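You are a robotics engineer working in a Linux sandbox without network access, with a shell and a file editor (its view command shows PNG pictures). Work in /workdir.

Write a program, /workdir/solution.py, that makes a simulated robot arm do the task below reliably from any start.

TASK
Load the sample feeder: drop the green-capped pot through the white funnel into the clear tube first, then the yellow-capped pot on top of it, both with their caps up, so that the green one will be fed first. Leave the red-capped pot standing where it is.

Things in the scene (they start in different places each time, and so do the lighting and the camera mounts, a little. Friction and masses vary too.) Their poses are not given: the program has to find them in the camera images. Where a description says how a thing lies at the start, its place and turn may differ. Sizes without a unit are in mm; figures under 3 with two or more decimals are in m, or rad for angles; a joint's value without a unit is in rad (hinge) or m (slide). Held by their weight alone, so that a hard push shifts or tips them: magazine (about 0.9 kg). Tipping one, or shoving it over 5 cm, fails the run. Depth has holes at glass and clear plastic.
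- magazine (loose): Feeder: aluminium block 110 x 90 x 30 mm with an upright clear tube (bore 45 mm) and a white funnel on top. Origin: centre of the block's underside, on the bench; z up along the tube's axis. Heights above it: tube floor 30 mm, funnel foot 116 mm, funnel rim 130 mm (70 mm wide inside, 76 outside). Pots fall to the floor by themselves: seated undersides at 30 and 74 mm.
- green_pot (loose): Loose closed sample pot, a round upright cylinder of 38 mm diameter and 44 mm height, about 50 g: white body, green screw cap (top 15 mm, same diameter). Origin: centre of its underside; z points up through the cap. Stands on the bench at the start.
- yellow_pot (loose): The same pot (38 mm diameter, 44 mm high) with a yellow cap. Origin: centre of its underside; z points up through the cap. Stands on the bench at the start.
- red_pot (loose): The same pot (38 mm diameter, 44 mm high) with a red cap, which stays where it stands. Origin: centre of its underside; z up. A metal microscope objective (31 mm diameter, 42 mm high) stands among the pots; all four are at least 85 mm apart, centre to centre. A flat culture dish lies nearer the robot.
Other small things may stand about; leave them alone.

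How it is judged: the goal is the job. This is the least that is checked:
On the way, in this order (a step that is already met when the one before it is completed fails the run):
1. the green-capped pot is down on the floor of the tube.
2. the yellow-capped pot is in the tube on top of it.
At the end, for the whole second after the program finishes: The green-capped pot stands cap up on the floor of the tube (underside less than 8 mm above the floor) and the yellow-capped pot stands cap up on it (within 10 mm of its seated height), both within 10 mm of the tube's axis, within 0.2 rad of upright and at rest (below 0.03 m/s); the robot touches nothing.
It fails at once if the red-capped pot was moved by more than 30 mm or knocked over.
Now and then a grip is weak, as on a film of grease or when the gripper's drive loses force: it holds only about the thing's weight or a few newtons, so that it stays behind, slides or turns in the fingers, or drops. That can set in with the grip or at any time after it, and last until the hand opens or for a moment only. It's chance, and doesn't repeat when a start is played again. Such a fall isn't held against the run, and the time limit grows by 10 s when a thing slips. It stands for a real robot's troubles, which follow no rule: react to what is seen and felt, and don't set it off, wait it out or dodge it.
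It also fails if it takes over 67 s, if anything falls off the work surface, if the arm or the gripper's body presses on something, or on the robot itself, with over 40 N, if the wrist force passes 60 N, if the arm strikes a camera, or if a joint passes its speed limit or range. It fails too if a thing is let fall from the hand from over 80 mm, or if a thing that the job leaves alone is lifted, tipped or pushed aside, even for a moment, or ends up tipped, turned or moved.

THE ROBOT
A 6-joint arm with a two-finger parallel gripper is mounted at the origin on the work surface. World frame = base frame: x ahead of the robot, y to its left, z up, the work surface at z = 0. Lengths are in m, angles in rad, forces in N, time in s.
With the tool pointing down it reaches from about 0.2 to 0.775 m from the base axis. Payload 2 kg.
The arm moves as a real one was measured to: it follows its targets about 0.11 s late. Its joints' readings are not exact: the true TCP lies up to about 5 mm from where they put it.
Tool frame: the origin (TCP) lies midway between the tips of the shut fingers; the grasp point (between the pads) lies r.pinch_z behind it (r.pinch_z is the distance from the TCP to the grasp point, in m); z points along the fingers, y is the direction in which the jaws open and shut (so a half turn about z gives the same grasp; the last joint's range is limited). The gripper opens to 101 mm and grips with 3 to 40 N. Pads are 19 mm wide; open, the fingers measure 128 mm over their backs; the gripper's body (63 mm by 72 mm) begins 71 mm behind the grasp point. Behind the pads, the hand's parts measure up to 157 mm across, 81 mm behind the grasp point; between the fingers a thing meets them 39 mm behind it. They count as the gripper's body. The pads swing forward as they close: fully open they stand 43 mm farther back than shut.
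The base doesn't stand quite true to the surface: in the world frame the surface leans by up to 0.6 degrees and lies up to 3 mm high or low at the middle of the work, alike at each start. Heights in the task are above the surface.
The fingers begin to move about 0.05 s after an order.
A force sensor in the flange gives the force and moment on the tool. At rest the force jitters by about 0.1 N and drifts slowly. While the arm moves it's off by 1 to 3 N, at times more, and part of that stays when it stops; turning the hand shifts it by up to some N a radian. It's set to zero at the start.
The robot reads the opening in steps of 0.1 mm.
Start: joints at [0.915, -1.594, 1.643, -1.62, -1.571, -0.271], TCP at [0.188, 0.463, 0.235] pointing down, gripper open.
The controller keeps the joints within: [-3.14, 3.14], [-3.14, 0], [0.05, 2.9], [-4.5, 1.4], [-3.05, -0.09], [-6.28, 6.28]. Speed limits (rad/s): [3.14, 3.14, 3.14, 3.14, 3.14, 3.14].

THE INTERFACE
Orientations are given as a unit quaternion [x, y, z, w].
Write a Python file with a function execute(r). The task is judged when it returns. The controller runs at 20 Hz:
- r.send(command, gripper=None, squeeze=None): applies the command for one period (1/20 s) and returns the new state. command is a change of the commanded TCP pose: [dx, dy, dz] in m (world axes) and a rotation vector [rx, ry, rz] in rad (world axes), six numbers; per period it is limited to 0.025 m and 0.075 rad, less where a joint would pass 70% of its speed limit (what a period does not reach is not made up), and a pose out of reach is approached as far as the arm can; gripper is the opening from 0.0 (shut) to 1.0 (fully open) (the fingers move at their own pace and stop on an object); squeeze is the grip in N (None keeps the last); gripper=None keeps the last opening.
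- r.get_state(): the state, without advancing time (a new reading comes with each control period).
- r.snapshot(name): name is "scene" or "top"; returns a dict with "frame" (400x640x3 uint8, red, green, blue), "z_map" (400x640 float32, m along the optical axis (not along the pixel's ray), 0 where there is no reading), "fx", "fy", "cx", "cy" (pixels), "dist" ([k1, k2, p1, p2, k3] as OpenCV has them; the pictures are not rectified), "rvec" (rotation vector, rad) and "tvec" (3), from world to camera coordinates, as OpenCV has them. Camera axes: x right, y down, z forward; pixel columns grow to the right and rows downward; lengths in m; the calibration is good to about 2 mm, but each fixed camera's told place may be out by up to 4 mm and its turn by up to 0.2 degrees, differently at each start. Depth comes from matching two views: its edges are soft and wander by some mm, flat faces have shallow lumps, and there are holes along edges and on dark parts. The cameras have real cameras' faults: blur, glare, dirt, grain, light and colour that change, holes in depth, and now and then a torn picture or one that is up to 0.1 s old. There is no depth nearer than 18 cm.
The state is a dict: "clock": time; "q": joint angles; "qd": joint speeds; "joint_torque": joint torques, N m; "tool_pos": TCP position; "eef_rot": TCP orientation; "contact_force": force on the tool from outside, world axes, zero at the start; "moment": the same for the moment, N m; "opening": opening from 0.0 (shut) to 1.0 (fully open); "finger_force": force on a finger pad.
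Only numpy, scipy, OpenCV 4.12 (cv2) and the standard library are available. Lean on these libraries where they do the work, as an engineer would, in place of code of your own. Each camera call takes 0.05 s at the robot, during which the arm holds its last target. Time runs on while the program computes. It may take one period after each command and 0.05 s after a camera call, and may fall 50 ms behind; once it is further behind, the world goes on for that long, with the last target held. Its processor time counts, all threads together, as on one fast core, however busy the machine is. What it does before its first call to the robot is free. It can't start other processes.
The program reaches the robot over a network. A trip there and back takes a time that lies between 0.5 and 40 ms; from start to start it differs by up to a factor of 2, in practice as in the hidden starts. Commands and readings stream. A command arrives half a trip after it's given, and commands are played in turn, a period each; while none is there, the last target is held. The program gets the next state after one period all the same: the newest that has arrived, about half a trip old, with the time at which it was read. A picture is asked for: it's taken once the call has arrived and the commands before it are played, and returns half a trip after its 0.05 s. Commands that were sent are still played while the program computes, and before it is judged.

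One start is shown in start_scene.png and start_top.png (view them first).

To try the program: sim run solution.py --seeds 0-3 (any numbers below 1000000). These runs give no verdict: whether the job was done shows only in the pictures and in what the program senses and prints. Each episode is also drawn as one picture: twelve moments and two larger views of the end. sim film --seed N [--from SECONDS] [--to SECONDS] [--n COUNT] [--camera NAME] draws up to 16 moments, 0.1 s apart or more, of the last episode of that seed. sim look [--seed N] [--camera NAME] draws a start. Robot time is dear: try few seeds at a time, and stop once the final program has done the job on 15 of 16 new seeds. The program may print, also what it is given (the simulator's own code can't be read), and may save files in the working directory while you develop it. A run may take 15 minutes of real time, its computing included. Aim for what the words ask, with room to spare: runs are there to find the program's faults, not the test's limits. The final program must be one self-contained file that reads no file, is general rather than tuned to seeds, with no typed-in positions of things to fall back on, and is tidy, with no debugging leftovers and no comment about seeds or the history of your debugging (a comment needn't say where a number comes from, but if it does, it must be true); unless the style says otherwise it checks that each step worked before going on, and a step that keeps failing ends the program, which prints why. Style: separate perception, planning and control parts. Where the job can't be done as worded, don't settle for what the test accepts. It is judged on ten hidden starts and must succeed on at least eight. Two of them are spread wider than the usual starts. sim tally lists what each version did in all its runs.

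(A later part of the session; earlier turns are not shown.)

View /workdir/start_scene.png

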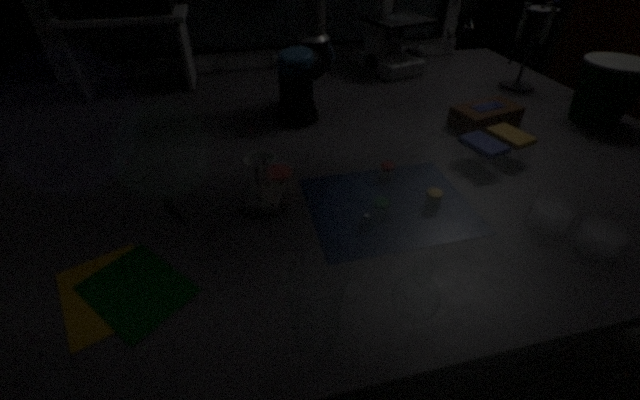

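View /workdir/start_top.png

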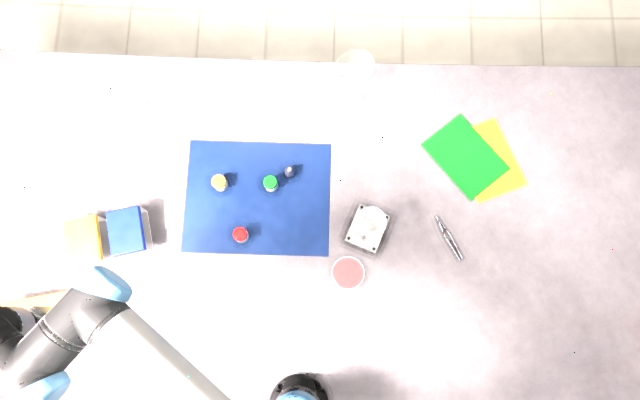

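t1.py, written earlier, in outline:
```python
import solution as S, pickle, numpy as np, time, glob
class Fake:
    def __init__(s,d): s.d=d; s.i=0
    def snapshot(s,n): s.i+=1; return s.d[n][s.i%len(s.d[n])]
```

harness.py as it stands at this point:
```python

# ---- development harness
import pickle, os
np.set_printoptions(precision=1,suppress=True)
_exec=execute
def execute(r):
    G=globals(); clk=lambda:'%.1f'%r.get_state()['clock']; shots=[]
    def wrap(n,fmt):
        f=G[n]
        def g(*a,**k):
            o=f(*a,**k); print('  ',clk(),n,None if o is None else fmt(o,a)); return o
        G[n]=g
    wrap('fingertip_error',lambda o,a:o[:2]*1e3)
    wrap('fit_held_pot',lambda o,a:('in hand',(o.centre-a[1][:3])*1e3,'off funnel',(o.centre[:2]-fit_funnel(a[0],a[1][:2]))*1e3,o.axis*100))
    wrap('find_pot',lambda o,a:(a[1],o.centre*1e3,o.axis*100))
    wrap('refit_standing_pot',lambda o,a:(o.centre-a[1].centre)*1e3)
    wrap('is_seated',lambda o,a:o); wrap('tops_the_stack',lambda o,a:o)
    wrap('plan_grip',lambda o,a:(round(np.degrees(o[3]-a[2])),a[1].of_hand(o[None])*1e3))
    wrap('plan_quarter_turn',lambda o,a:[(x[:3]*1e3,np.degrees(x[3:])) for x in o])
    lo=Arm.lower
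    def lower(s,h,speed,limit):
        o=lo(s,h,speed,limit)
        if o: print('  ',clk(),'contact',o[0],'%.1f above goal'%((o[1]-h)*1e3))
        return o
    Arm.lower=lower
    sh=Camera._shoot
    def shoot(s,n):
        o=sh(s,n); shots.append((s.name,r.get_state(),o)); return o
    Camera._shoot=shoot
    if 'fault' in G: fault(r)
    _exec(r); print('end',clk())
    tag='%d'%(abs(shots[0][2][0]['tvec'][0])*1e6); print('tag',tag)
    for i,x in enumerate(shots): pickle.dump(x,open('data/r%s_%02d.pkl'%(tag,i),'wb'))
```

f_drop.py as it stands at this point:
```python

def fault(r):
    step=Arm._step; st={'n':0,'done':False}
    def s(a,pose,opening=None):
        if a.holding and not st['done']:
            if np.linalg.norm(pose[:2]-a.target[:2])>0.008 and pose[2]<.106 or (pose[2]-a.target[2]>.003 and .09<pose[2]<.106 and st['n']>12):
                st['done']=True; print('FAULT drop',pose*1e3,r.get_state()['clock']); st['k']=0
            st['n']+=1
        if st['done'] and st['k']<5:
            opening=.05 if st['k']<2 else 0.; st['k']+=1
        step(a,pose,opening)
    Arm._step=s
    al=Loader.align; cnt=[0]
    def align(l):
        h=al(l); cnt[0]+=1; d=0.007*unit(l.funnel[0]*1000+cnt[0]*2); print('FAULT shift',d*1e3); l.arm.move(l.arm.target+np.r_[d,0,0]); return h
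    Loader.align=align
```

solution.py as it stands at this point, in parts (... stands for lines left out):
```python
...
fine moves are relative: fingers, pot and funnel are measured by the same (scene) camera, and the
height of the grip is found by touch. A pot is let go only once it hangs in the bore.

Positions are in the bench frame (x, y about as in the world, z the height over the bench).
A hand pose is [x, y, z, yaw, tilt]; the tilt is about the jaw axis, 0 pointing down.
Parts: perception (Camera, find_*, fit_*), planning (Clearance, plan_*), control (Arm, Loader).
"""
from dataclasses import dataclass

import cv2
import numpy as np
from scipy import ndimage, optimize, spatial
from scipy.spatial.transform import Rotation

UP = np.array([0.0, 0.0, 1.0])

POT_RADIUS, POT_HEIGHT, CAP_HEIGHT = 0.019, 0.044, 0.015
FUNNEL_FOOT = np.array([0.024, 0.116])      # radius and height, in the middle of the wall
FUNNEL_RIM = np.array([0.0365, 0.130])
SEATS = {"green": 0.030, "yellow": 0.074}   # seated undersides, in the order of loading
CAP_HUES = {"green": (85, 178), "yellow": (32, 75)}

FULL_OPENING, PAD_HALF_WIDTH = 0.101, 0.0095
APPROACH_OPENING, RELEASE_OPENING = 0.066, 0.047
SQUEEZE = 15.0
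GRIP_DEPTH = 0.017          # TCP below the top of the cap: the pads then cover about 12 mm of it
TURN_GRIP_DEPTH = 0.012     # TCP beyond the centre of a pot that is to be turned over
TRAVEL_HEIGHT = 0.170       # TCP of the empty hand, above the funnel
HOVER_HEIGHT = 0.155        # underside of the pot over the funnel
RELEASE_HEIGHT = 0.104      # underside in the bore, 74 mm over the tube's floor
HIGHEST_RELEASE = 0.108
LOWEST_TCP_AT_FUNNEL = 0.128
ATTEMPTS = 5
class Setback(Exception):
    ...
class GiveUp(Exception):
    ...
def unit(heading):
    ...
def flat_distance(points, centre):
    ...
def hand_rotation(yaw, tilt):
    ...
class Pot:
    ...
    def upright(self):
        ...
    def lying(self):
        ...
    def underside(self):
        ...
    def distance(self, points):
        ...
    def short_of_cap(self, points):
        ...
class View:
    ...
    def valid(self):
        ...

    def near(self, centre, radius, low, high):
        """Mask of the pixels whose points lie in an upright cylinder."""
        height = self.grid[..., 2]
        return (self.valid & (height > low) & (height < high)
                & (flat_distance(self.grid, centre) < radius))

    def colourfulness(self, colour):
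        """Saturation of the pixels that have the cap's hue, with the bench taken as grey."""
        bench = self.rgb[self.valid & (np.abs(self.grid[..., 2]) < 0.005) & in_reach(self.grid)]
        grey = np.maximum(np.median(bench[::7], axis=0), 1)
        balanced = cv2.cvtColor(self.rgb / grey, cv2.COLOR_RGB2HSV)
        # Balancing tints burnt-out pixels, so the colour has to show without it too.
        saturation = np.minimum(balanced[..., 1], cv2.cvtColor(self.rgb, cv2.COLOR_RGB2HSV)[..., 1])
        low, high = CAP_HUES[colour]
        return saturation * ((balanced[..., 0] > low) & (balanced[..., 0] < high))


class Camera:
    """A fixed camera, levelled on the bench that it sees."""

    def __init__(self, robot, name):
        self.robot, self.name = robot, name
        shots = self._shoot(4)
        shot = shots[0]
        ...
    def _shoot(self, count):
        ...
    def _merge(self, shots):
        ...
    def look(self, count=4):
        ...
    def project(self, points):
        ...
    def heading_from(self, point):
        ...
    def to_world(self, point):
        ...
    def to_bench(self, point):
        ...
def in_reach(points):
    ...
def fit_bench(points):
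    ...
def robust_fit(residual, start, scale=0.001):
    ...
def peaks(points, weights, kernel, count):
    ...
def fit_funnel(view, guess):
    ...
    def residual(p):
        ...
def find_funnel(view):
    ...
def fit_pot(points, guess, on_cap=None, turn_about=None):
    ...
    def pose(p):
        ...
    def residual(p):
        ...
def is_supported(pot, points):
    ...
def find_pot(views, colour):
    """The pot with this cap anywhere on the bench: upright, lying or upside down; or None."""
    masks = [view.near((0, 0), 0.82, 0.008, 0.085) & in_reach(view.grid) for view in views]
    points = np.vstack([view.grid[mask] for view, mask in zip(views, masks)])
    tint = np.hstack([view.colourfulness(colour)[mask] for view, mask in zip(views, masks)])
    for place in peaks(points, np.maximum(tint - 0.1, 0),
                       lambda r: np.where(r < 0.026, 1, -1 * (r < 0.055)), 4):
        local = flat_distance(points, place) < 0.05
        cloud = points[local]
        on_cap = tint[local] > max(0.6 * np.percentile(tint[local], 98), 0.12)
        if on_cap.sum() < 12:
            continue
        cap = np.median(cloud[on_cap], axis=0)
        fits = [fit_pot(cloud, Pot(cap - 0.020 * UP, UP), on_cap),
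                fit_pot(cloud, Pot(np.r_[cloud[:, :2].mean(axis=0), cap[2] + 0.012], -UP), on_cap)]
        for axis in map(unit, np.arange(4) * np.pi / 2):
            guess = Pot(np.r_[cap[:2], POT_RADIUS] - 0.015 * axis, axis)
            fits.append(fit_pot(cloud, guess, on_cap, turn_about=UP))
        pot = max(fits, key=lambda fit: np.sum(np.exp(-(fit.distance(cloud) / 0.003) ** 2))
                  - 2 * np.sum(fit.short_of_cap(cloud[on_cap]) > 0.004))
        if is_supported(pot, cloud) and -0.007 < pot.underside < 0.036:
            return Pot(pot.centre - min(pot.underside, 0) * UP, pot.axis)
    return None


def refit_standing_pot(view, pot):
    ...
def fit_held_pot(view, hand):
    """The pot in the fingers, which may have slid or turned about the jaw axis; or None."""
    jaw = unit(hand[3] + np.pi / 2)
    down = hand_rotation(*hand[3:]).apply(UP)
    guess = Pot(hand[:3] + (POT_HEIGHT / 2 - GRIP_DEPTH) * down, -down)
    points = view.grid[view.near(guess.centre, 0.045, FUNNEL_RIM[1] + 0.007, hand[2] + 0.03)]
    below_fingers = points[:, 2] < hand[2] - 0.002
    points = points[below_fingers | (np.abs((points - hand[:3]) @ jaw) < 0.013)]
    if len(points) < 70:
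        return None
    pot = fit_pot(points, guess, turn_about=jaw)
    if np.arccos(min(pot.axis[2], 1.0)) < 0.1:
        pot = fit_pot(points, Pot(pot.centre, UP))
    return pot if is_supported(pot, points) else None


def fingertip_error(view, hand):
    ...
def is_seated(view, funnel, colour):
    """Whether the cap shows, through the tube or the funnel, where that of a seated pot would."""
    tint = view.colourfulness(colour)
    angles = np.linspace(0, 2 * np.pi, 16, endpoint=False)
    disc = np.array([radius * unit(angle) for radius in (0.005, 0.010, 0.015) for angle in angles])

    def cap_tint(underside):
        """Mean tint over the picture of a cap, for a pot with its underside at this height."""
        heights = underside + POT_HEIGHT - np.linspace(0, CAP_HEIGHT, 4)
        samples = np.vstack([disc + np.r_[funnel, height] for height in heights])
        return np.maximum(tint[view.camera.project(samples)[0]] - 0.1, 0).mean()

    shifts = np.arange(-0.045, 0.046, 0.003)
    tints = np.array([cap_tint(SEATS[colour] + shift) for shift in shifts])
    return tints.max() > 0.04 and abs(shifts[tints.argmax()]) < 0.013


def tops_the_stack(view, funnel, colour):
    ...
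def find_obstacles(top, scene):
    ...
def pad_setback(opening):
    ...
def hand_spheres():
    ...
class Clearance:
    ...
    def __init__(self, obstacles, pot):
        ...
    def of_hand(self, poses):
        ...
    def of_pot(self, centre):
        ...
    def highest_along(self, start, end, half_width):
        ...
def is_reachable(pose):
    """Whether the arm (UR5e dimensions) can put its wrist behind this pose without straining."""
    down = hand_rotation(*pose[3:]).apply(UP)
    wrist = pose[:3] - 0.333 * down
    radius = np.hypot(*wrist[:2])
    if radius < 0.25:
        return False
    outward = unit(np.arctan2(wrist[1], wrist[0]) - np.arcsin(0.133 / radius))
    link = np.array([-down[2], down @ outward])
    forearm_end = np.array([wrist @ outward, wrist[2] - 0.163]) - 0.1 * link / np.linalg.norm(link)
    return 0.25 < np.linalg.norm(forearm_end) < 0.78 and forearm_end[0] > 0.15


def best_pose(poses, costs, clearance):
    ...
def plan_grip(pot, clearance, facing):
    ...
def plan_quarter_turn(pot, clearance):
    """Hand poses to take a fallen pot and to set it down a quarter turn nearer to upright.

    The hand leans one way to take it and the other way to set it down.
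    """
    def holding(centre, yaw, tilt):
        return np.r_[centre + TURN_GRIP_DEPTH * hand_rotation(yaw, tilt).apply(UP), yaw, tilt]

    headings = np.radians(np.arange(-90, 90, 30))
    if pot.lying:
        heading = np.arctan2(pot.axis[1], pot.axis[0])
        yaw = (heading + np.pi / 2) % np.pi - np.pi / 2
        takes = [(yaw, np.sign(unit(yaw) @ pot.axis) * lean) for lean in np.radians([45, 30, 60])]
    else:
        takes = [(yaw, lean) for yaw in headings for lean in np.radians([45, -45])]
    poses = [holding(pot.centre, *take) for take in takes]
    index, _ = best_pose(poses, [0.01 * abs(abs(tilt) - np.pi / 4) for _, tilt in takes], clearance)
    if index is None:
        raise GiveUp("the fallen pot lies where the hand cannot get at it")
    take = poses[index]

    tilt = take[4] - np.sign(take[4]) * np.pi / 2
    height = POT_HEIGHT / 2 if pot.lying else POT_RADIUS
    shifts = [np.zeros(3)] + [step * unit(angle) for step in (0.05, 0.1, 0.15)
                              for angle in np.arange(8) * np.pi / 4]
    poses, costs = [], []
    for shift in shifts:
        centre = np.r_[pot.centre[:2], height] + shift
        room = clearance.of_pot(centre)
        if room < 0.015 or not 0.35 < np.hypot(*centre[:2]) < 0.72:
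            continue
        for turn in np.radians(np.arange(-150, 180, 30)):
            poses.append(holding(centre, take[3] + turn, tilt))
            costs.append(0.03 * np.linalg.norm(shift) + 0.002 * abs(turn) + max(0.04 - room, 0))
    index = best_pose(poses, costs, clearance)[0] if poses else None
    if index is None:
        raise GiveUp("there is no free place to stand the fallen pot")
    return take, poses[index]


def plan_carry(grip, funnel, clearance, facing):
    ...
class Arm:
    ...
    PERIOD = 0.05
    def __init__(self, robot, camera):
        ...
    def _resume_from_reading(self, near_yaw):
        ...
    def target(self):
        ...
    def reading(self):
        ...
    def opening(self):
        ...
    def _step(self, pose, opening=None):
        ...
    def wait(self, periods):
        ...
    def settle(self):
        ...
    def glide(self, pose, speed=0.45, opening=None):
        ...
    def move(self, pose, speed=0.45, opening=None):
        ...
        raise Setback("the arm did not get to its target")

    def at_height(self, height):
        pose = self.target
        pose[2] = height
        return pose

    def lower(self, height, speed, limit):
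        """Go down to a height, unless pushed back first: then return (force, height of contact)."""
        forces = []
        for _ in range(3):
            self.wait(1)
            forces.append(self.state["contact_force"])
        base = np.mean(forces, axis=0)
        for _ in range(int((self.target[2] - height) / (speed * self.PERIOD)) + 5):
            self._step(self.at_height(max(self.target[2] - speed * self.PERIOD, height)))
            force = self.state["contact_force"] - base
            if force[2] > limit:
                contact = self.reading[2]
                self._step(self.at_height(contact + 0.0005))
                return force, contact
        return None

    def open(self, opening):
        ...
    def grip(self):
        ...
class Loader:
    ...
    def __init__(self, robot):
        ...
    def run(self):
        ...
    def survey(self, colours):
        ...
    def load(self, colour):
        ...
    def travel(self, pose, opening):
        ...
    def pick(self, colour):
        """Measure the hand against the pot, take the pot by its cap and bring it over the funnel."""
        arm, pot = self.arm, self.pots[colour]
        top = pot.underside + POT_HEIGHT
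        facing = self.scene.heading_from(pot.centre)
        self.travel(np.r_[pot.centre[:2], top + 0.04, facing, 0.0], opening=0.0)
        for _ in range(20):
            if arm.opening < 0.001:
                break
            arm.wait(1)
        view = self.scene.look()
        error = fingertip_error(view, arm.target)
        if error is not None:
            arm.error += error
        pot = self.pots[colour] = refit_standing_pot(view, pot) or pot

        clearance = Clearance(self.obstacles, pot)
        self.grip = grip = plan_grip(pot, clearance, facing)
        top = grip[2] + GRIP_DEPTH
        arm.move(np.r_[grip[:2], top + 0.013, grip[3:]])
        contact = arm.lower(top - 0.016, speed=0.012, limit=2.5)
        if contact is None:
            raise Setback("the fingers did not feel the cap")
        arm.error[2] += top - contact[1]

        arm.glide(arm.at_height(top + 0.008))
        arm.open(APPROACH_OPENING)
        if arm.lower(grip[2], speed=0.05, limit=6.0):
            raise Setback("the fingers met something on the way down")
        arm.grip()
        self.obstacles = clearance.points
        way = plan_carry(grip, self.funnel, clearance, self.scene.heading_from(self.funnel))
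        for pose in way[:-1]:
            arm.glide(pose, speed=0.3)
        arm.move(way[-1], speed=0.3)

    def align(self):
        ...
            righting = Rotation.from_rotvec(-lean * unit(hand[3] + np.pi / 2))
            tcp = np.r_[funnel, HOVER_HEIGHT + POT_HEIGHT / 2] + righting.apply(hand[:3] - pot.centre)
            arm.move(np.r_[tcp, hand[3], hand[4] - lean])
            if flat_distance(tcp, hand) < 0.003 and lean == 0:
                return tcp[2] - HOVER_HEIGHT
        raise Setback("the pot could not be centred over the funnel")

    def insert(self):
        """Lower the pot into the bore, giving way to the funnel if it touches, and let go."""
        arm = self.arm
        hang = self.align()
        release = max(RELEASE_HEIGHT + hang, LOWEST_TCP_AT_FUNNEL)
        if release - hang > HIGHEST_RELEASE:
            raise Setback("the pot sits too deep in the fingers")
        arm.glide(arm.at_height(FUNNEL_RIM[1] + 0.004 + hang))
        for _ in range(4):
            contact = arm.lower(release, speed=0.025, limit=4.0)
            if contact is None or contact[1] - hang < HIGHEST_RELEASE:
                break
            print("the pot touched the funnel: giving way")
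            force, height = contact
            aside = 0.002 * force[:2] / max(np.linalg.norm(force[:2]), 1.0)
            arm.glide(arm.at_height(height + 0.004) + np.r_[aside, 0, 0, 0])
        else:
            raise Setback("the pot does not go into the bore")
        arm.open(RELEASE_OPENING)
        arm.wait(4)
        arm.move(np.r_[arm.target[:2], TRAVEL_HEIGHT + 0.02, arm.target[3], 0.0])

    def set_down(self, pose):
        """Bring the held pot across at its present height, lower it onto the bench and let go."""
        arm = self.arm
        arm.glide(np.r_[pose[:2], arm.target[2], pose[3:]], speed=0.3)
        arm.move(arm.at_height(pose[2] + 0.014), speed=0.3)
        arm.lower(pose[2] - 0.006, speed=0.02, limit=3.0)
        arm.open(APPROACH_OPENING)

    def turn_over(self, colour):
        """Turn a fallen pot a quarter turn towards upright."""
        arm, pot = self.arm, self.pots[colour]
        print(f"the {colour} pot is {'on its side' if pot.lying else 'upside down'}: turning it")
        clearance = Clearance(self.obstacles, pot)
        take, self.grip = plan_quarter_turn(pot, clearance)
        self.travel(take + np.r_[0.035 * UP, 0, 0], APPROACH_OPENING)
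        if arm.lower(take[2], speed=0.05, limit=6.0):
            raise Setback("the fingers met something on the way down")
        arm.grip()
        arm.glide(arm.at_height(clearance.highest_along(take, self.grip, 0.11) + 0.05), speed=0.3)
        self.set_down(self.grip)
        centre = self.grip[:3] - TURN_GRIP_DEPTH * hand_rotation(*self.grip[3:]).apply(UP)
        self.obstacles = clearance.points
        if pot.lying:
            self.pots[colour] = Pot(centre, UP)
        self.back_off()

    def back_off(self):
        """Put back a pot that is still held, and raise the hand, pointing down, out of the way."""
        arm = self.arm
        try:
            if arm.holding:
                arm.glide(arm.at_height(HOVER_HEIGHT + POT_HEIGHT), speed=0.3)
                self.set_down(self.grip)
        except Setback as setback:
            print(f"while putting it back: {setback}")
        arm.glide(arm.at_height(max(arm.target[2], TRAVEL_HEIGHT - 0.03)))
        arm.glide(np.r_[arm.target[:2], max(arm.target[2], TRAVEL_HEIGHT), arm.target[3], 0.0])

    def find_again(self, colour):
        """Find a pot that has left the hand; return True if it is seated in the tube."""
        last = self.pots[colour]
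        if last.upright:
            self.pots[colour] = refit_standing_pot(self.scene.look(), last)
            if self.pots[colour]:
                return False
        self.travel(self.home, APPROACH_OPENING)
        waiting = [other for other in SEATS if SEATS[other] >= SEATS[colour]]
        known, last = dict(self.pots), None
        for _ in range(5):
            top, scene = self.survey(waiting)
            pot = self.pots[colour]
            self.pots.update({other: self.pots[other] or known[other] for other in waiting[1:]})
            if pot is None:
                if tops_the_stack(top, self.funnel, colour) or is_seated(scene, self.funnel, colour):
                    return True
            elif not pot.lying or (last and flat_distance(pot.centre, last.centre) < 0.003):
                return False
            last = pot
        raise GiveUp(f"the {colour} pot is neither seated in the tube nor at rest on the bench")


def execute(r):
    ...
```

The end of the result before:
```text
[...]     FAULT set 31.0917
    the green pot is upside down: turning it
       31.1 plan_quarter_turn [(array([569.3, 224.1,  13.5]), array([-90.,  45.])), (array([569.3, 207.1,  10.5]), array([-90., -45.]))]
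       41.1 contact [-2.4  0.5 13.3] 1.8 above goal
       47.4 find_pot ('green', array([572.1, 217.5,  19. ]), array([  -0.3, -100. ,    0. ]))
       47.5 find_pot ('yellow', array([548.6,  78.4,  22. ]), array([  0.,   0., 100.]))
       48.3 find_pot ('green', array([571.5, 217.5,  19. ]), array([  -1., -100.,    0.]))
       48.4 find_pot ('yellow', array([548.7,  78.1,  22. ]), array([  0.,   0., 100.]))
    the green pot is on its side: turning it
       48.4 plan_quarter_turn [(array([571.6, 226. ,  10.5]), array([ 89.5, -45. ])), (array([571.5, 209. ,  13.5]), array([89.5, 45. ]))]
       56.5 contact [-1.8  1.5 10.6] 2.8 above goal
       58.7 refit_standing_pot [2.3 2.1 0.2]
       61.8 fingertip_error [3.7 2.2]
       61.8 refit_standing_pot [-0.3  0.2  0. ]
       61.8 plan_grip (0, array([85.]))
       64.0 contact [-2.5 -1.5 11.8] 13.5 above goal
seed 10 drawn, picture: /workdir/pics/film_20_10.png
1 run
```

```bash
cd /workdir; cat > t4.py <<'E'
from t1 import *; import cv2
class Rep:
    def __init__(s,fs): s.fs=fs; s.load(0)
    def load(s,i): s.n,s.st,s.sh=ld(s.fs[i]); s.i=0
    def snapshot(s,n): s.i+=1; return s.sh[s.i%4]
ims=[]
for tag in sorted({f.split('_')[0] for f in glob.glob('data/r*')}):
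    fs=sorted(glob.glob(tag+'_*')); R=Rep(fs); R.load(1); sc=S.Camera(R,'scene')
    for i in range(4,len(fs)):
        R.load(i); p=sc.to_bench(R.st['tool_pos'])
        if R.n=='scene' and R.st['opening']<.02 and p[2]<.1:
            v=sc.look(); h=np.r_[p,sc.heading_from(p),0]; print(tag,p*1e3,S.fingertip_error(v,h)*1e3)
            (r,c),_=sc.project(p[None]); sl=np.s_[r[0]-30:r[0]+20,c[0]-20:c[0]+20]; f=v.rgb[sl][...,::-1]
            d=cv2.applyColorMap(np.clip(((v.grid[sl]-p)@S.unit(h[3])+.03)/.06*255,0,255).astype('u1'),cv2.COLORMAP_TURBO); d[~v.valid[sl]]=0
            ims.append(cv2.resize(np.vstack([np.clip(f*200/np.percentile(f,90),0,255),d]).astype('u1'),None,fx=6,fy=6,interpolation=0))
cv2.imwrite('a.png',np.hstack(ims))
E
python3 t4.py
```

View /workdir/a.png

```text
data/r79546 [497.4 -16.8  84. ] [-0.5  1.1  0. ]
data/r79546 [509.6 -26.1  81. ] [-0.8 -0.2 -0. ]
data/r79546 [380.6 196.1  82. ] [-0.9  4.   0. ]
data/r79546 [380.2 190.9  81.7] [-0.8  4.2  0. ]
```

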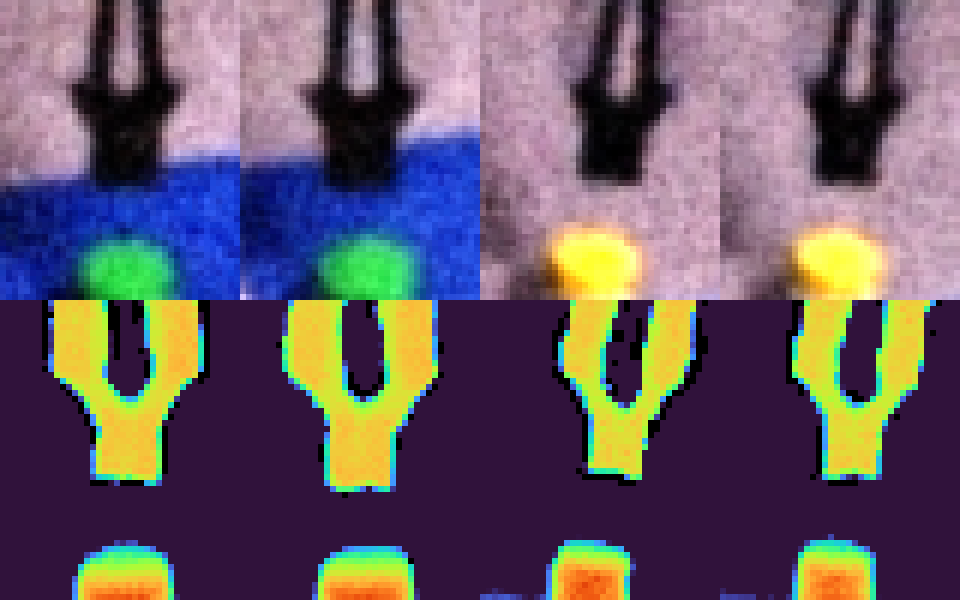

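```bash
cd /workdir; rm data/r*; python3 - <<'E'
s=open('solution.py').read()
a=s.index("    def insert(self):"); b=s.index("    def set_down(")
s=s[:a]+'''    def enter_bore(self, shifts):
        """Centre the pot and lower it, at each of these shifts in turn, until it goes in."""
        arm = self.arm
        hang = self.align()
        release = max(RELEASE_HEIGHT + hang, LOWEST_TCP_AT_FUNNEL)
        if release - hang > HIGHEST_RELEASE:
            raise Setback("the pot sits too deep in the fingers")
        start = arm.at_height(FUNNEL_RIM[1] + 0.004 + hang)
        for shift in shifts:
            arm.glide(start + np.r_[shift, 0.0, 0.0])
            contact = arm.lower(release, speed=0.025)
            if contact is None or contact - hang < HIGHEST_RELEASE:
                return True
            print("the pot touched the funnel")
            start[2] = contact + 0.005
            arm.glide(arm.at_height(start[2]))
        arm.move(arm.at_height(HOVER_HEIGHT + hang))
        return False

    def insert(self):
        """Let the pot go in the bore. If it catches, measure again and then feel around."""
        arm = self.arm
        centred = [np.zeros(3)]
        around = [0.0035 * unit(angle) for angle in np.arange(5) * 0.8 * np.pi]
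        if not (self.enter_bore(centred) or self.enter_bore(centred + around)):
            raise Setback("the pot does not go into the bore")
        arm.open(RELEASE_OPENING)
        arm.wait(4)
        arm.move(np.r_[arm.target[:2], TRAVEL_HEIGHT + 0.02, arm.target[3], 0.0])

'''+s[b:]
a=s.index("    def lower(self"); b=s.index("    def open(")
s=s[:a]+'''    def lower(self, height, speed):
        """Go down to a height and return None, or stop at a contact and return its height."""
        forces = []
        for _ in range(3):
            self.wait(1)
            forces.append(self.state["contact_force"][2])
        for _ in range(int((self.target[2] - height) / (speed * self.PERIOD)) + 5):
            self._step(self.at_height(max(self.target[2] - speed * self.PERIOD, height)))
            if self.state["contact_force"][2] - np.median(forces) > CONTACT_FORCE:
                contact = self.reading[2]
                self._step(self.at_height(contact + 0.0005))
                return contact
        return None

'''+s[b:]
s=s.replace("SQUEEZE = 15.0\n","SQUEEZE, CONTACT_FORCE = 15.0, 4.0\n")
s=s.replace(", limit=2.5)",")").replace(", limit=3.0)",")").replace(", limit=6.0):",") is not None:").replace("top - contact[1]","top - contact")
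s=s.replace("""        centre = self.grip[:3] - TURN_GRIP_DEPTH * hand_rotation(*self.grip[3:]).apply(UP)
        self.obstacles = clearance.points
        if pot.lying:
            self.pots[colour] = Pot(centre, UP)
""","""        if pot.lying:
            down = hand_rotation(*self.grip[3:]).apply(UP)
            self.pots[colour] = Pot(self.grip[:3] - TURN_GRIP_DEPTH * down, UP)
""").replace("""        arm.grip()
        arm.glide(arm.at_height(clearance""","""        arm.grip()
        self.obstacles = clearance.points
        arm.glide(arm.at_height(clearance""")
s=s.replace("np.arccos(min(pot.axis[2], 1.0)) < 0.1:","np.arccos(min(pot.axis[2], 1.0)) < 0.07:")
open('solution.py','w').write(s)
h=open('harness.py').read()
h=h.replace("def lower(s,h,speed,limit):","def lower(s,h,speed):").replace("lo(s,h,speed,limit)","lo(s,h,speed)").replace("'contact',o[0],","'contact',").replace("o[1]-h","o-h")
h=h.replace("    lo=Arm.lower","""    fp=fit_pot
    def fp2(p,g,on_cap=None,turn_about=None):
        o=fp(p,g,on_cap,turn_about)
        if on_cap is None and turn_about is not None: print('      lean',o.axis*100,len(p))
        return o
    G['fit_pot']=fp2
    lo=Arm.lower""")
open('harness.py','w').write(h)
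E
cat > f_turn.py <<'E'

def fault(r):
    gr=Arm.grip; n=[0]
    def grip(a):
        n[0]+=1; t=a.target; tilt=0.3*(-1)**n[0]; p=t.copy(); p[4]=tilt; p[:3]+=.012*(UP+hand_rotation(p[3],tilt).apply(UP)); a.move(p); gr(a); print('FAULT tilt',tilt)
    Arm.grip=grip
    al=Loader.align; cnt=[0]
    def align(l):
        h=al(l); cnt[0]+=1
        if cnt[0]<3: d=0.006*unit(l.funnel[0]*1000); print('FAULT shift',d*1e3); l.arm.move(l.arm.target+np.r_[d,0,0])
        return h
    Loader.align=align
E
cat solution.py harness.py f_turn.py > dev.py; sim run dev.py --seeds 11-12
```

```text
seed 11: ran (40.26 s, 0.38 s of it while the program computed)
  peaks (forces smoothed over 0.04 s; joint_speed as a share of its limit): {'wrist_N': 18.43, 'joint_speed': 0.53}
  printed:
       1.4 find_pot ('green', array([430.8,  88.5,  22. ]), array([  0.,   0., 100.]))
       1.5 find_pot ('yellow', array([538.4, 174. ,  23. ]), array([  0.,   0., 100.]))
       4.4 fingertip_error [ 0.2 -1.7]
       4.4 refit_standing_pot [-1.2 -1.   0.2]
       4.4 plan_grip (-22, array([25.5]))
       6.8 contact 13.7 above goal
    FAULT tilt -0.3
          lean [30.4  6.1 95.1] 376
       13.8 fit_held_pot ('in hand', array([-6.7, -2.8, -4.8]), 'off funnel', array([-6.9, -2.3]), array([30.4,  6.1, 95.1]))
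          lean [ -2.   -0.4 100. ] 384
       14.8 fit_held_pot ('in hand', array([-5.7, -2.6, -6.1]), 'off funnel', array([-0.9, -0.6]), array([  0.,   0., 100.]))
    FAULT shift [-6.   0.7  0. ]
       18.7 is_seated True
    the green pot is seated (18.4 s)
       21.4 fingertip_error [-0.5 -0.1]
       21.4 refit_standing_pot [-0.7 -0.6 -0. ]
       21.4 plan_grip (15, array([15.1]))
       23.6 contact 15.1 above goal
    FAULT tilt 0.3
          lean [-31.2  -6.2  94.8] 381
       30.7 fit_held_pot ('in hand', array([ 4.8, -0.9, -5.5]), 'off funnel', array([ 4.8, -1. ]), array([-31.2,  -6.2,  94.8]))
          lean [  0.8   0.2 100. ] 418
       31.7 fit_held_pot ('in hand', array([ 3. , -0.6, -7. ]), 'off funnel', array([0.3, 1.3]), array([  0.,   0., 100.]))
    FAULT shift [-5.9  1.1  0. ]
       33.7 contact 10.4 above goal
    the pot touched the funnel
          lean [  1.7   0.3 100. ] 406
       34.8 fit_held_pot ('in hand', array([ 2.9, -0.9, -6.8]), 'off funnel', array([-5.5,  0.6]), array([  0.,   0., 100.]))
          lean [  2.7   0.5 100. ] 406
       35.5 fit_held_pot ('in hand', array([ 2.7, -0.6, -6.8]), 'off funnel', array([-0.5,  0.1]), array([  0.,   0., 100.]))
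       39.0 is_seated True
    the yellow pot is seated (38.7 s)
    done: both pots are in the feeder
    end 39.0
    tag 58455
seed 12: ran (40.63 s, 0.28 s of it while the program computed)
  peaks (forces smoothed over 0.04 s; joint_speed as a share of its limit): {'wrist_N': 15.65, 'joint_speed': 0.63}
  printed:
       1.4 find_pot ('green', array([524.8, -49.7,  22. ]), array([  0.,   0., 100.]))
       1.5 find_pot ('yellow', array([649.1, -36.8,  22. ]), array([  0.,   0., 100.]))
       4.8 fingertip_error [ 2.1 -1. ]
       4.8 refit_standing_pot [-0.4 -0.1 -0.1]
       4.8 plan_grip (0, array([28.8]))
       6.6 contact 17.4 above goal
    FAULT tilt -0.3
          lean [33.8 -2.1 94.1] 303
       12.0 fit_held_pot ('in hand', array([-6.2,  2.7, -5. ]), 'off funnel', array([-6.3,  2.7]), array([33.8, -2.1, 94.1]))
          lean [  0.4  -0.  100. ] 300
       13.1 fit_held_pot ('in hand', array([-4.8,  1.9, -6.3]), 'off funnel', array([-1. , -0.4]), array([  0.,   0., 100.]))
    FAULT shift [-5.2  3.   0. ]
       17.0 is_seated True
    the green pot is seated (16.7 s)
       19.0 fingertip_error [0.6 0.2]
       19.0 refit_standing_pot [-0.4  0.1 -0.1]
       19.0 plan_grip (0, array([81.1]))
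       21.0 contact 15.2 above goal
    FAULT tilt 0.3
    yellow pot: the pot slipped out of the fingers
       25.4 refit_standing_pot [ 0.3 -0.5 -0.2]
       26.5 fingertip_error [-0.1  0.2]
       26.5 refit_standing_pot [0.1 0.  0.3]
       26.5 plan_grip (0, array([80.6]))
       28.5 contact 15.9 above goal
    FAULT tilt -0.3
          lean [32.8 -2.  94.4] 301
       34.5 fit_held_pot ('in hand', array([-7. ,  1.9, -5.9]), 'off funnel', array([-7. ,  1.4]), array([32.8, -2. , 94.4]))
          lean [  1.2  -0.1 100. ] 302
       35.5 fit_held_pot ('in hand', array([-5.2,  1.7, -7.5]), 'off funnel', array([-0.6, -0.2]), array([  0.,   0., 100.]))
    FAULT shift [-5.5  2.5  0. ]
       39.3 is_seated True
    the yellow pot is seated (39.0 s)
    done: both pots are in the feeder
    end 39.3
    tag 17838
seed 11 drawn, picture: /workdir/pics/film_22_11.png
seed 12 drawn, picture: /workdir/pics/film_22_12.png
2 run
```

```bash
cd /workdir; python3 - <<'E'
s=open('solution.py').read()
def rep(a,b):
    global s
    assert s.count(a)==1,a
    s=s.replace(a,b)
rep('"yellow": (32, 75)}','"yellow": (32, 75), "red": (-25, 20)}')
rep("from dataclasses import dataclass\n","from dataclasses import dataclass\nfrom functools import cached_property\n")
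a=s.index("    def colourfulness("); b=s.index("class Camera:")
s=s[:a]+'''    @cached_property
    def hue_and_saturation(self):
        """Both per pixel, with the bench taken as grey."""
        bench = self.rgb[self.valid & (np.abs(self.grid[..., 2]) < 0.005) & in_reach(self.grid)]
        grey = np.maximum(np.median(bench[::7], axis=0), 1)
        balanced = cv2.cvtColor(self.rgb / grey, cv2.COLOR_RGB2HSV)
        # Balancing tints burnt-out pixels, so the colour has to show without it too.
        plain = cv2.cvtColor(self.rgb, cv2.COLOR_RGB2HSV)
        return balanced[..., 0], np.minimum(balanced[..., 1], plain[..., 1])

    def tint(self, colour):
        """Saturation of the pixels that have this cap's hue, 0 for the others."""
        hue, saturation = self.hue_and_saturation
        low, high = CAP_HUES[colour]
        return saturation * ((hue - low) % 360 < high - low)


'''+s[b:]
rep('''    tint = np.hstack([view.colourfulness(colour)[mask] for view, mask in zip(views, masks)])
    for place in peaks(points, np.maximum(tint - 0.1, 0),
                       lambda r: np.where(r < 0.026, 1, -1 * (r < 0.055)), 4):
        local = flat_distance(points, place) < 0.05
''','''    tints = {name: np.hstack([view.tint(name)[mask] for view, mask in zip(views, masks)])
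             for name in CAP_HUES}
    weights = {name: np.maximum(tint - 0.1, 0) for name, tint in tints.items()}
    tint = tints[colour]
    for place in peaks(points, weights[colour], lambda r: np.where(r < 0.026, 1, -1 * (r < 0.055)), 4):
        distance = flat_distance(points, place)
        if max(weights, key=lambda name: weights[name][distance < 0.022].sum()) != colour:
            continue
        local = distance < 0.05
''')
rep("98), 0.12)","98), 0.15)")
s=s.replace(".colourfulness(",".tint(")
rep('''    down = hand_rotation(*pose[3:]).apply(UP)
    wrist =''','''    if pose[4] == 0:
        return 0.2 < np.hypot(*pose[:2]) < 0.79
    down = hand_rotation(*pose[3:]).apply(UP)
    wrist =''')
rep('''            print(f"while putting it back: {setback}")
''','''            if arm.holding:
                raise GiveUp(f"the pot cannot be put back: {setback}") from setback
''')
rep('''            if pot is None:
                if tops_the_stack(top, self.funnel, colour) or is_seated(scene, self.funnel, colour):
                    return True
            elif not pot.lying or (last and flat_distance(pot.centre, last.centre) < 0.003):
                return False
''','''            if tops_the_stack(top, self.funnel, colour):
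                return True
            if pot is None:
                if is_seated(scene, self.funnel, colour):
                    return True
            elif not pot.lying or (last and flat_distance(pot.centre, last.centre) < 0.003):
                return False
''')
open('solution.py','w').write(s)
E
python3 t1.py | cut -c1-110 | head -18; sim run solution.py --seeds 100-107
```

```text
data/g00.pkl 0.23822801400000015 0.500614361 [ 444.6 -184.5] 32850
   green [546.5 -36.9  22.6] [0. 0. 1.] [-0.6 -0.2 -0.4] 413 0.81 0 [71.8] 0.057221087458846284 False False
   yellow [533.2 174.5  22. ] [0. 0. 1.] [-0.5 -0.2 -0.6] 428 0.84 0 [45.9] 0.1048827953338623 False False
data/g01.pkl 0.2235993500000002 0.47990558699999974 [ 603.6 -246.2] 33261
   green [496.7 279.2  22. ] [0. 0. 1.] [-0.8 -0.6 -0. ] 408 0.82 0 [inf] 0.10659571361541748 False False
   yellow [577.6 105.3  22. ] [0. 0. 1.] [-0.7 -0.6 -0.1] 426 0.81 0 [87.3] 0.056999999999999995 False False
data/g02.pkl 0.18079950899999986 0.5380638470000001 [ 533.  -221.5] 34870
   green [673.5  73.1  22. ] [0. 0. 1.] [-0.7 -0.4 -0.5] 495 0.82 0 [77.3] 0.056999999999999995 False False
   yellow [618.4 336.   22. ] [0. 0. 1.] [-1.5 -1.3 -0.3] 482 0.85 0 [37.] 0.056999999999999995 False False
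data/g03.pkl 0.1829397450000001 0.529581324 [581.6 -55.8] 29226
   green [377.1 191.8  22. ] [0. 0. 1.] [-0.7 -1.  -1. ] 331 0.79 0 [inf] 0.09803553295135498 False False
   yellow [604.5  95.   22. ] [0. 0. 1.] [-0.6 -0.6  0.1] 477 0.85 0 [53.3] 0.05705600952337005 False False
data/g04.pkl 0.1992622009999998 0.5766566830000004 [ 543.3 -162.4] 32366
   green [645.  206.9  22. ] [0. 0. 1.] [-0.5  0.   0.4] 474 0.83 0 [56.8] 0.1056842393875122 False False
   yellow [478.9 230.4  22. ] [0. 0. 1.] [-1.  -0.7 -0.3] 358 0.75 0 [inf] 0.056999999999999995 False False
data/g05.pkl 0.1852942249999998 0.6267687760000005 [ 553.5 -101.3] 30596
   green [601.1 224.3  22. ] [0. 0. 1.] [-0.9 -0.5 -0.9] 418 0.78 0 [39.7] 0.09843881797790527 False False
   yellow [519.  160.9  22.1] [0. 0. 1.] [-0.4  0.1 -0.5] 412 0.81 0 [46.5] 0.09815700721740722 False False
seed 100: ran (33.37 s, 0.25 s of it while the program computed)
  peaks (forces smoothed over 0.04 s; joint_speed as a share of its limit): {'wrist_N': 15.22, 'joint_speed': 0.51}
  printed:
    the green pot is seated (15.5 s)
    the yellow pot is seated (31.7 s)
    done: both pots are in the feeder
seed 101: ran (30.81 s, 0.21 s of it while the program computed)
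  peaks (forces smoothed over 0.04 s; joint_speed as a share of its limit): {'wrist_N': 17.57, 'joint_speed': 0.47}
  printed:
    the green pot is seated (16.4 s)
    the yellow pot is seated (29.2 s)
    done: both pots are in the feeder
seed 102: ran (32.17 s, 0.2 s of it while the program computed)
  peaks (forces smoothed over 0.04 s; joint_speed as a share of its limit): {'wrist_N': 15.68, 'joint_speed': 0.51}
  printed:
    the green pot is seated (16.8 s)
    the yellow pot is seated (30.6 s)
    done: both pots are in the feeder
seed 103: ran (33.13 s, 0.2 s of it while the program computed)
  peaks (forces smoothed over 0.04 s; joint_speed as a share of its limit): {'wrist_N': 16.12, 'joint_speed': 0.51}
  printed:
    the green pot is seated (15.8 s)
    the yellow pot is seated (31.5 s)
    done: both pots are in the feeder
seed 104: ran (31.24 s, 0.11 s of it while the program computed)
  peaks (forces smoothed over 0.04 s; joint_speed as a share of its limit): {'wrist_N': 22.93, 'joint_speed': 0.51}
  printed:
    the green pot is seated (15.1 s)
    the yellow pot is seated (29.6 s)
    done: both pots are in the feeder
seed 105: ran (29.42 s, 0.24 s of it while the program computed)
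  peaks (forces smoothed over 0.04 s; joint_speed as a share of its limit): {'wrist_N': 19.53, 'joint_speed': 0.52}
  printed:
    the green pot is seated (15.7 s)
    the yellow pot is seated (27.8 s)
    done: both pots are in the feeder
seed 106: ran (31.19 s, 0.26 s of it while the program computed)
  peaks (forces smoothed over 0.04 s; joint_speed as a share of its limit): {'wrist_N': 19.94, 'joint_speed': 0.48}
  printed:
    the green pot is seated (16.0 s)
    the yellow pot is seated (29.5 s)
    done: both pots are in the feeder
seed 107: ran (37.48 s, 0.51 s of it while the program computed)
  peaks (forces smoothed over 0.04 s; joint_speed as a share of its limit): {'wrist_N': 21.21, 'joint_speed': 0.48}
  printed:
    green pot: it is not seen on its seat
    the green pot is seated (19.8 s)
    the yellow pot is seated (35.9 s)
    done: both pots are in the feeder
seed 100 drawn, picture: /workdir/pics/film_30_100.png
seed 101 drawn, picture: /workdir/pics/film_30_101.png
seed 102 drawn, picture: /workdir/pics/film_30_102.png
seed 103 drawn, picture: /workdir/pics/film_30_103.png
seed 104 drawn, picture: /workdir/pics/film_30_104.png
seed 105 drawn, picture: /workdir/pics/film_30_105.png
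seed 106 drawn, picture: /workdir/pics/film_30_106.png
seed 107 drawn, picture: /workdir/pics/film_30_107.png
8 run
```

```bash
cd /workdir; sim run solution.py --seeds 108-115 | grep -v drawn; sim tally | tail -3; python3 - <<'E'
import cv2,glob,numpy as np
ims=[]
for s in range(100,116):
    im=cv2.imread(glob.glob(f'pics/film_*_{s}.png')[0])[675+130:675+330,600+130:600+520].astype('f4')
    im=np.clip(im*230/np.percentile(im,99),0,255).astype('u1'); im=cv2.resize(im,None,fx=1.3,fy=1.3,interpolation=cv2.INTER_CUBIC); cv2.putText(im,str(s),(5,20),0,.7,(0,255,255),2); ims.append(im)
cv2.imwrite('a.png',np.vstack([np.hstack(ims[i:i+4]) for i in range(0,16,4)]))
E
```

View /workdir/a.png

```text
seed 108: ran (32.34 s, 0.23 s of it while the program computed)
  peaks (forces smoothed over 0.04 s; joint_speed as a share of its limit): {'wrist_N': 21.0, 'joint_speed': 0.47}
  printed:
    the green pot is seated (15.9 s)
    the yellow pot is seated (30.7 s)
    done: both pots are in the feeder
seed 109: ran (37.68 s, 0.26 s of it while the program computed)
  peaks (forces smoothed over 0.04 s; joint_speed as a share of its limit): {'wrist_N': 21.93, 'joint_speed': 0.48}
  printed:
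    the green pot is seated (17.1 s)
    yellow pot: the pot slipped out of the fingers
    the yellow pot is seated (36.1 s)
    done: both pots are in the feeder
seed 110: ran (32.92 s, 0.28 s of it while the program computed)
  peaks (forces smoothed over 0.04 s; joint_speed as a share of its limit): {'wrist_N': 19.53, 'joint_speed': 0.51}
  printed:
    the green pot is seated (16.3 s)
    the yellow pot is seated (31.3 s)
    done: both pots are in the feeder
seed 111: ran (32.52 s, 0.2 s of it while the program computed)
  peaks (forces smoothed over 0.04 s; joint_speed as a share of its limit): {'wrist_N': 16.17, 'joint_speed': 0.5}
  printed:
    the green pot is seated (15.2 s)
    the yellow pot is seated (30.9 s)
    done: both pots are in the feeder
seed 112: ran (31.4 s, 0.17 s of it while the program computed)
  peaks (forces smoothed over 0.04 s; joint_speed as a share of its limit): {'wrist_N': 12.5, 'joint_speed': 0.51}
  printed:
    the green pot is seated (16.5 s)
    the yellow pot is seated (29.8 s)
    done: both pots are in the feeder
seed 113: ran (36.84 s, 0.76 s of it while the program computed)
  peaks (forces smoothed over 0.04 s; joint_speed as a share of its limit): {'wrist_N': 17.87, 'joint_speed': 0.55}
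  printed:
    green pot: it is not seen on its seat
    the green pot is seated (18.6 s)
    the yellow pot is seated (35.2 s)
    done: both pots are in the feeder
seed 114: ran (31.42 s, 0.19 s of it while the program computed)
  peaks (forces smoothed over 0.04 s; joint_speed as a share of its limit): {'wrist_N': 21.15, 'joint_speed': 0.47}
  printed:
    the green pot is seated (17.0 s)
    the yellow pot is seated (29.8 s)
    done: both pots are in the feeder
seed 115: ran (33.02 s, 0.3 s of it while the program computed)
  peaks (forces smoothed over 0.04 s; joint_speed as a share of its limit): {'wrist_N': 14.49, 'joint_speed': 0.5}
  printed:
    the green pot is seated (16.8 s)
    the yellow pot is seated (31.4 s)
    done: both pots are in the feeder
8 run
version 8, dev.py: 1 runs, on seeds 10; peak wrist force 24 N, highest fall 0 mm, largest shift of a thing to be left alone 0 mm
version 9, dev.py: 2 runs, on seeds 11-12; peak wrist force 18 N, highest fall 47 mm, largest shift of a thing to be left alone 0 mm
version 10, solution.py as it stands: 16 runs, on seeds 100-115; peak wrist force 23 N, highest fall 56 mm, largest shift of a thing to be left alone 0 mm
```

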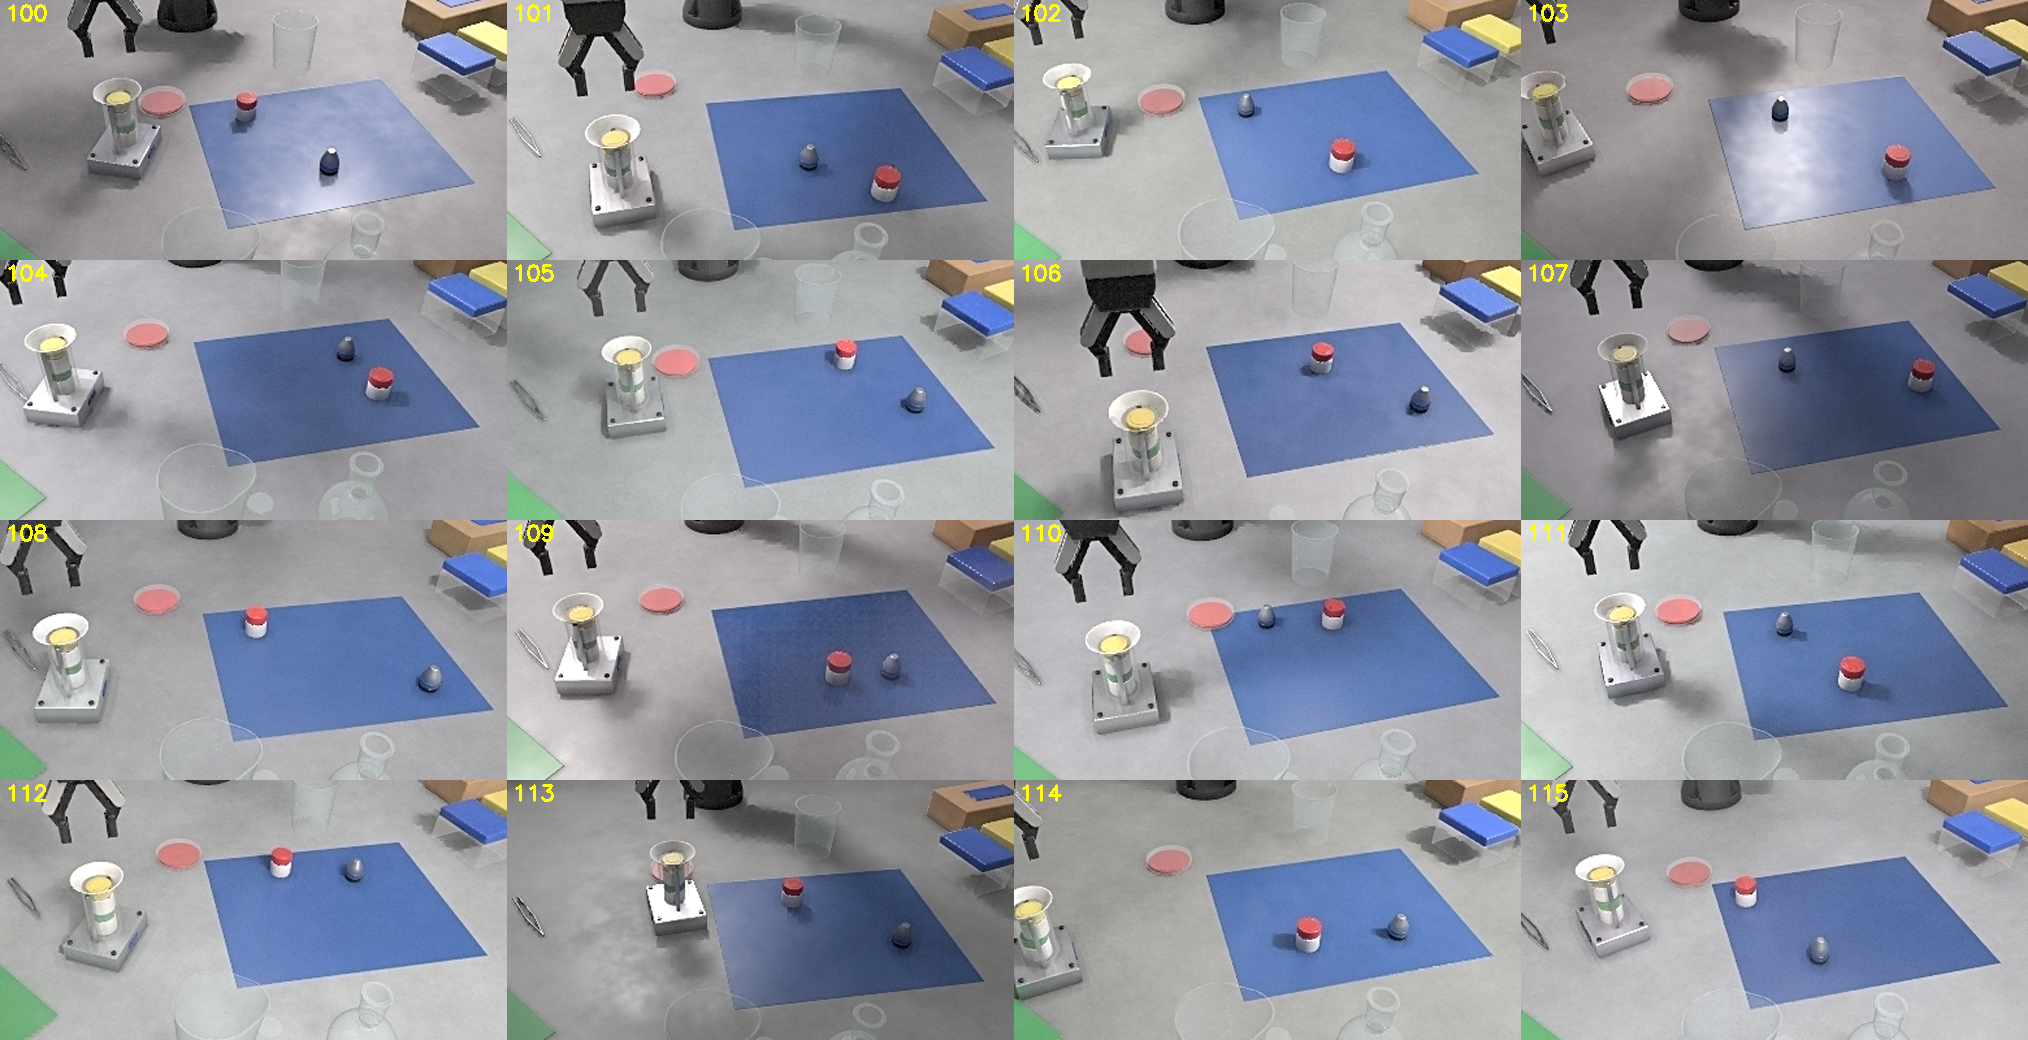

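```bash
cd /workdir; sim tally; rm -rf data __pycache__ dev.py ex.py f_*.py grab.py harness.py p0.py t[1-4].py v*.py a.png top.png scene.png; grep -nE "seed|debug|pickle|open\(['\"]" solution.py; wc -l solution.py; ls
```

```text
version 1, grab.py: 6 runs, on seeds 0-5; peak wrist force 0 N, highest fall 0 mm, largest shift of a thing to be left alone 0 mm
version 2, ex.py: 1 runs, on seeds 0; peak wrist force 9 N, highest fall 0 mm, largest shift of a thing to be left alone 0 mm
version 3, ex.py: 2 runs, on seeds 1-2; peak wrist force 19 N, highest fall 56 mm, largest shift of a thing to be left alone 0 mm
version 4, dev.py: 4 runs, on seeds 0-3; peak wrist force 21 N, highest fall 56 mm, largest shift of a thing to be left alone 0 mm
version 5, dev.py: 2 runs, on seeds 4-5; peak wrist force 26 N, highest fall 40 mm, largest shift of a thing to be left alone 0 mm
version 6, dev.py: 1 runs, on seeds 6; peak wrist force 3 N, highest fall 0 mm, largest shift of a thing to be left alone 0 mm
version 7, dev.py: 3 runs, on seeds 7-9; peak wrist force 31 N, highest fall 56 mm, largest shift of a thing to be left alone 0 mm
version 8, dev.py: 1 runs, on seeds 10; peak wrist force 24 N, highest fall 0 mm, largest shift of a thing to be left alone 0 mm
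version 9, dev.py: 2 runs, on seeds 11-12; peak wrist force 18 N, highest fall 47 mm, largest shift of a thing to be left alone 0 mm
version 10, solution.py as it stands: 16 runs, on seeds 100-115; peak wrist force 23 N, highest fall 56 mm, largest shift of a thing to be left alone 0 mm
857 solution.py
pics
solution.py
start_scene.png
start_top.png
```

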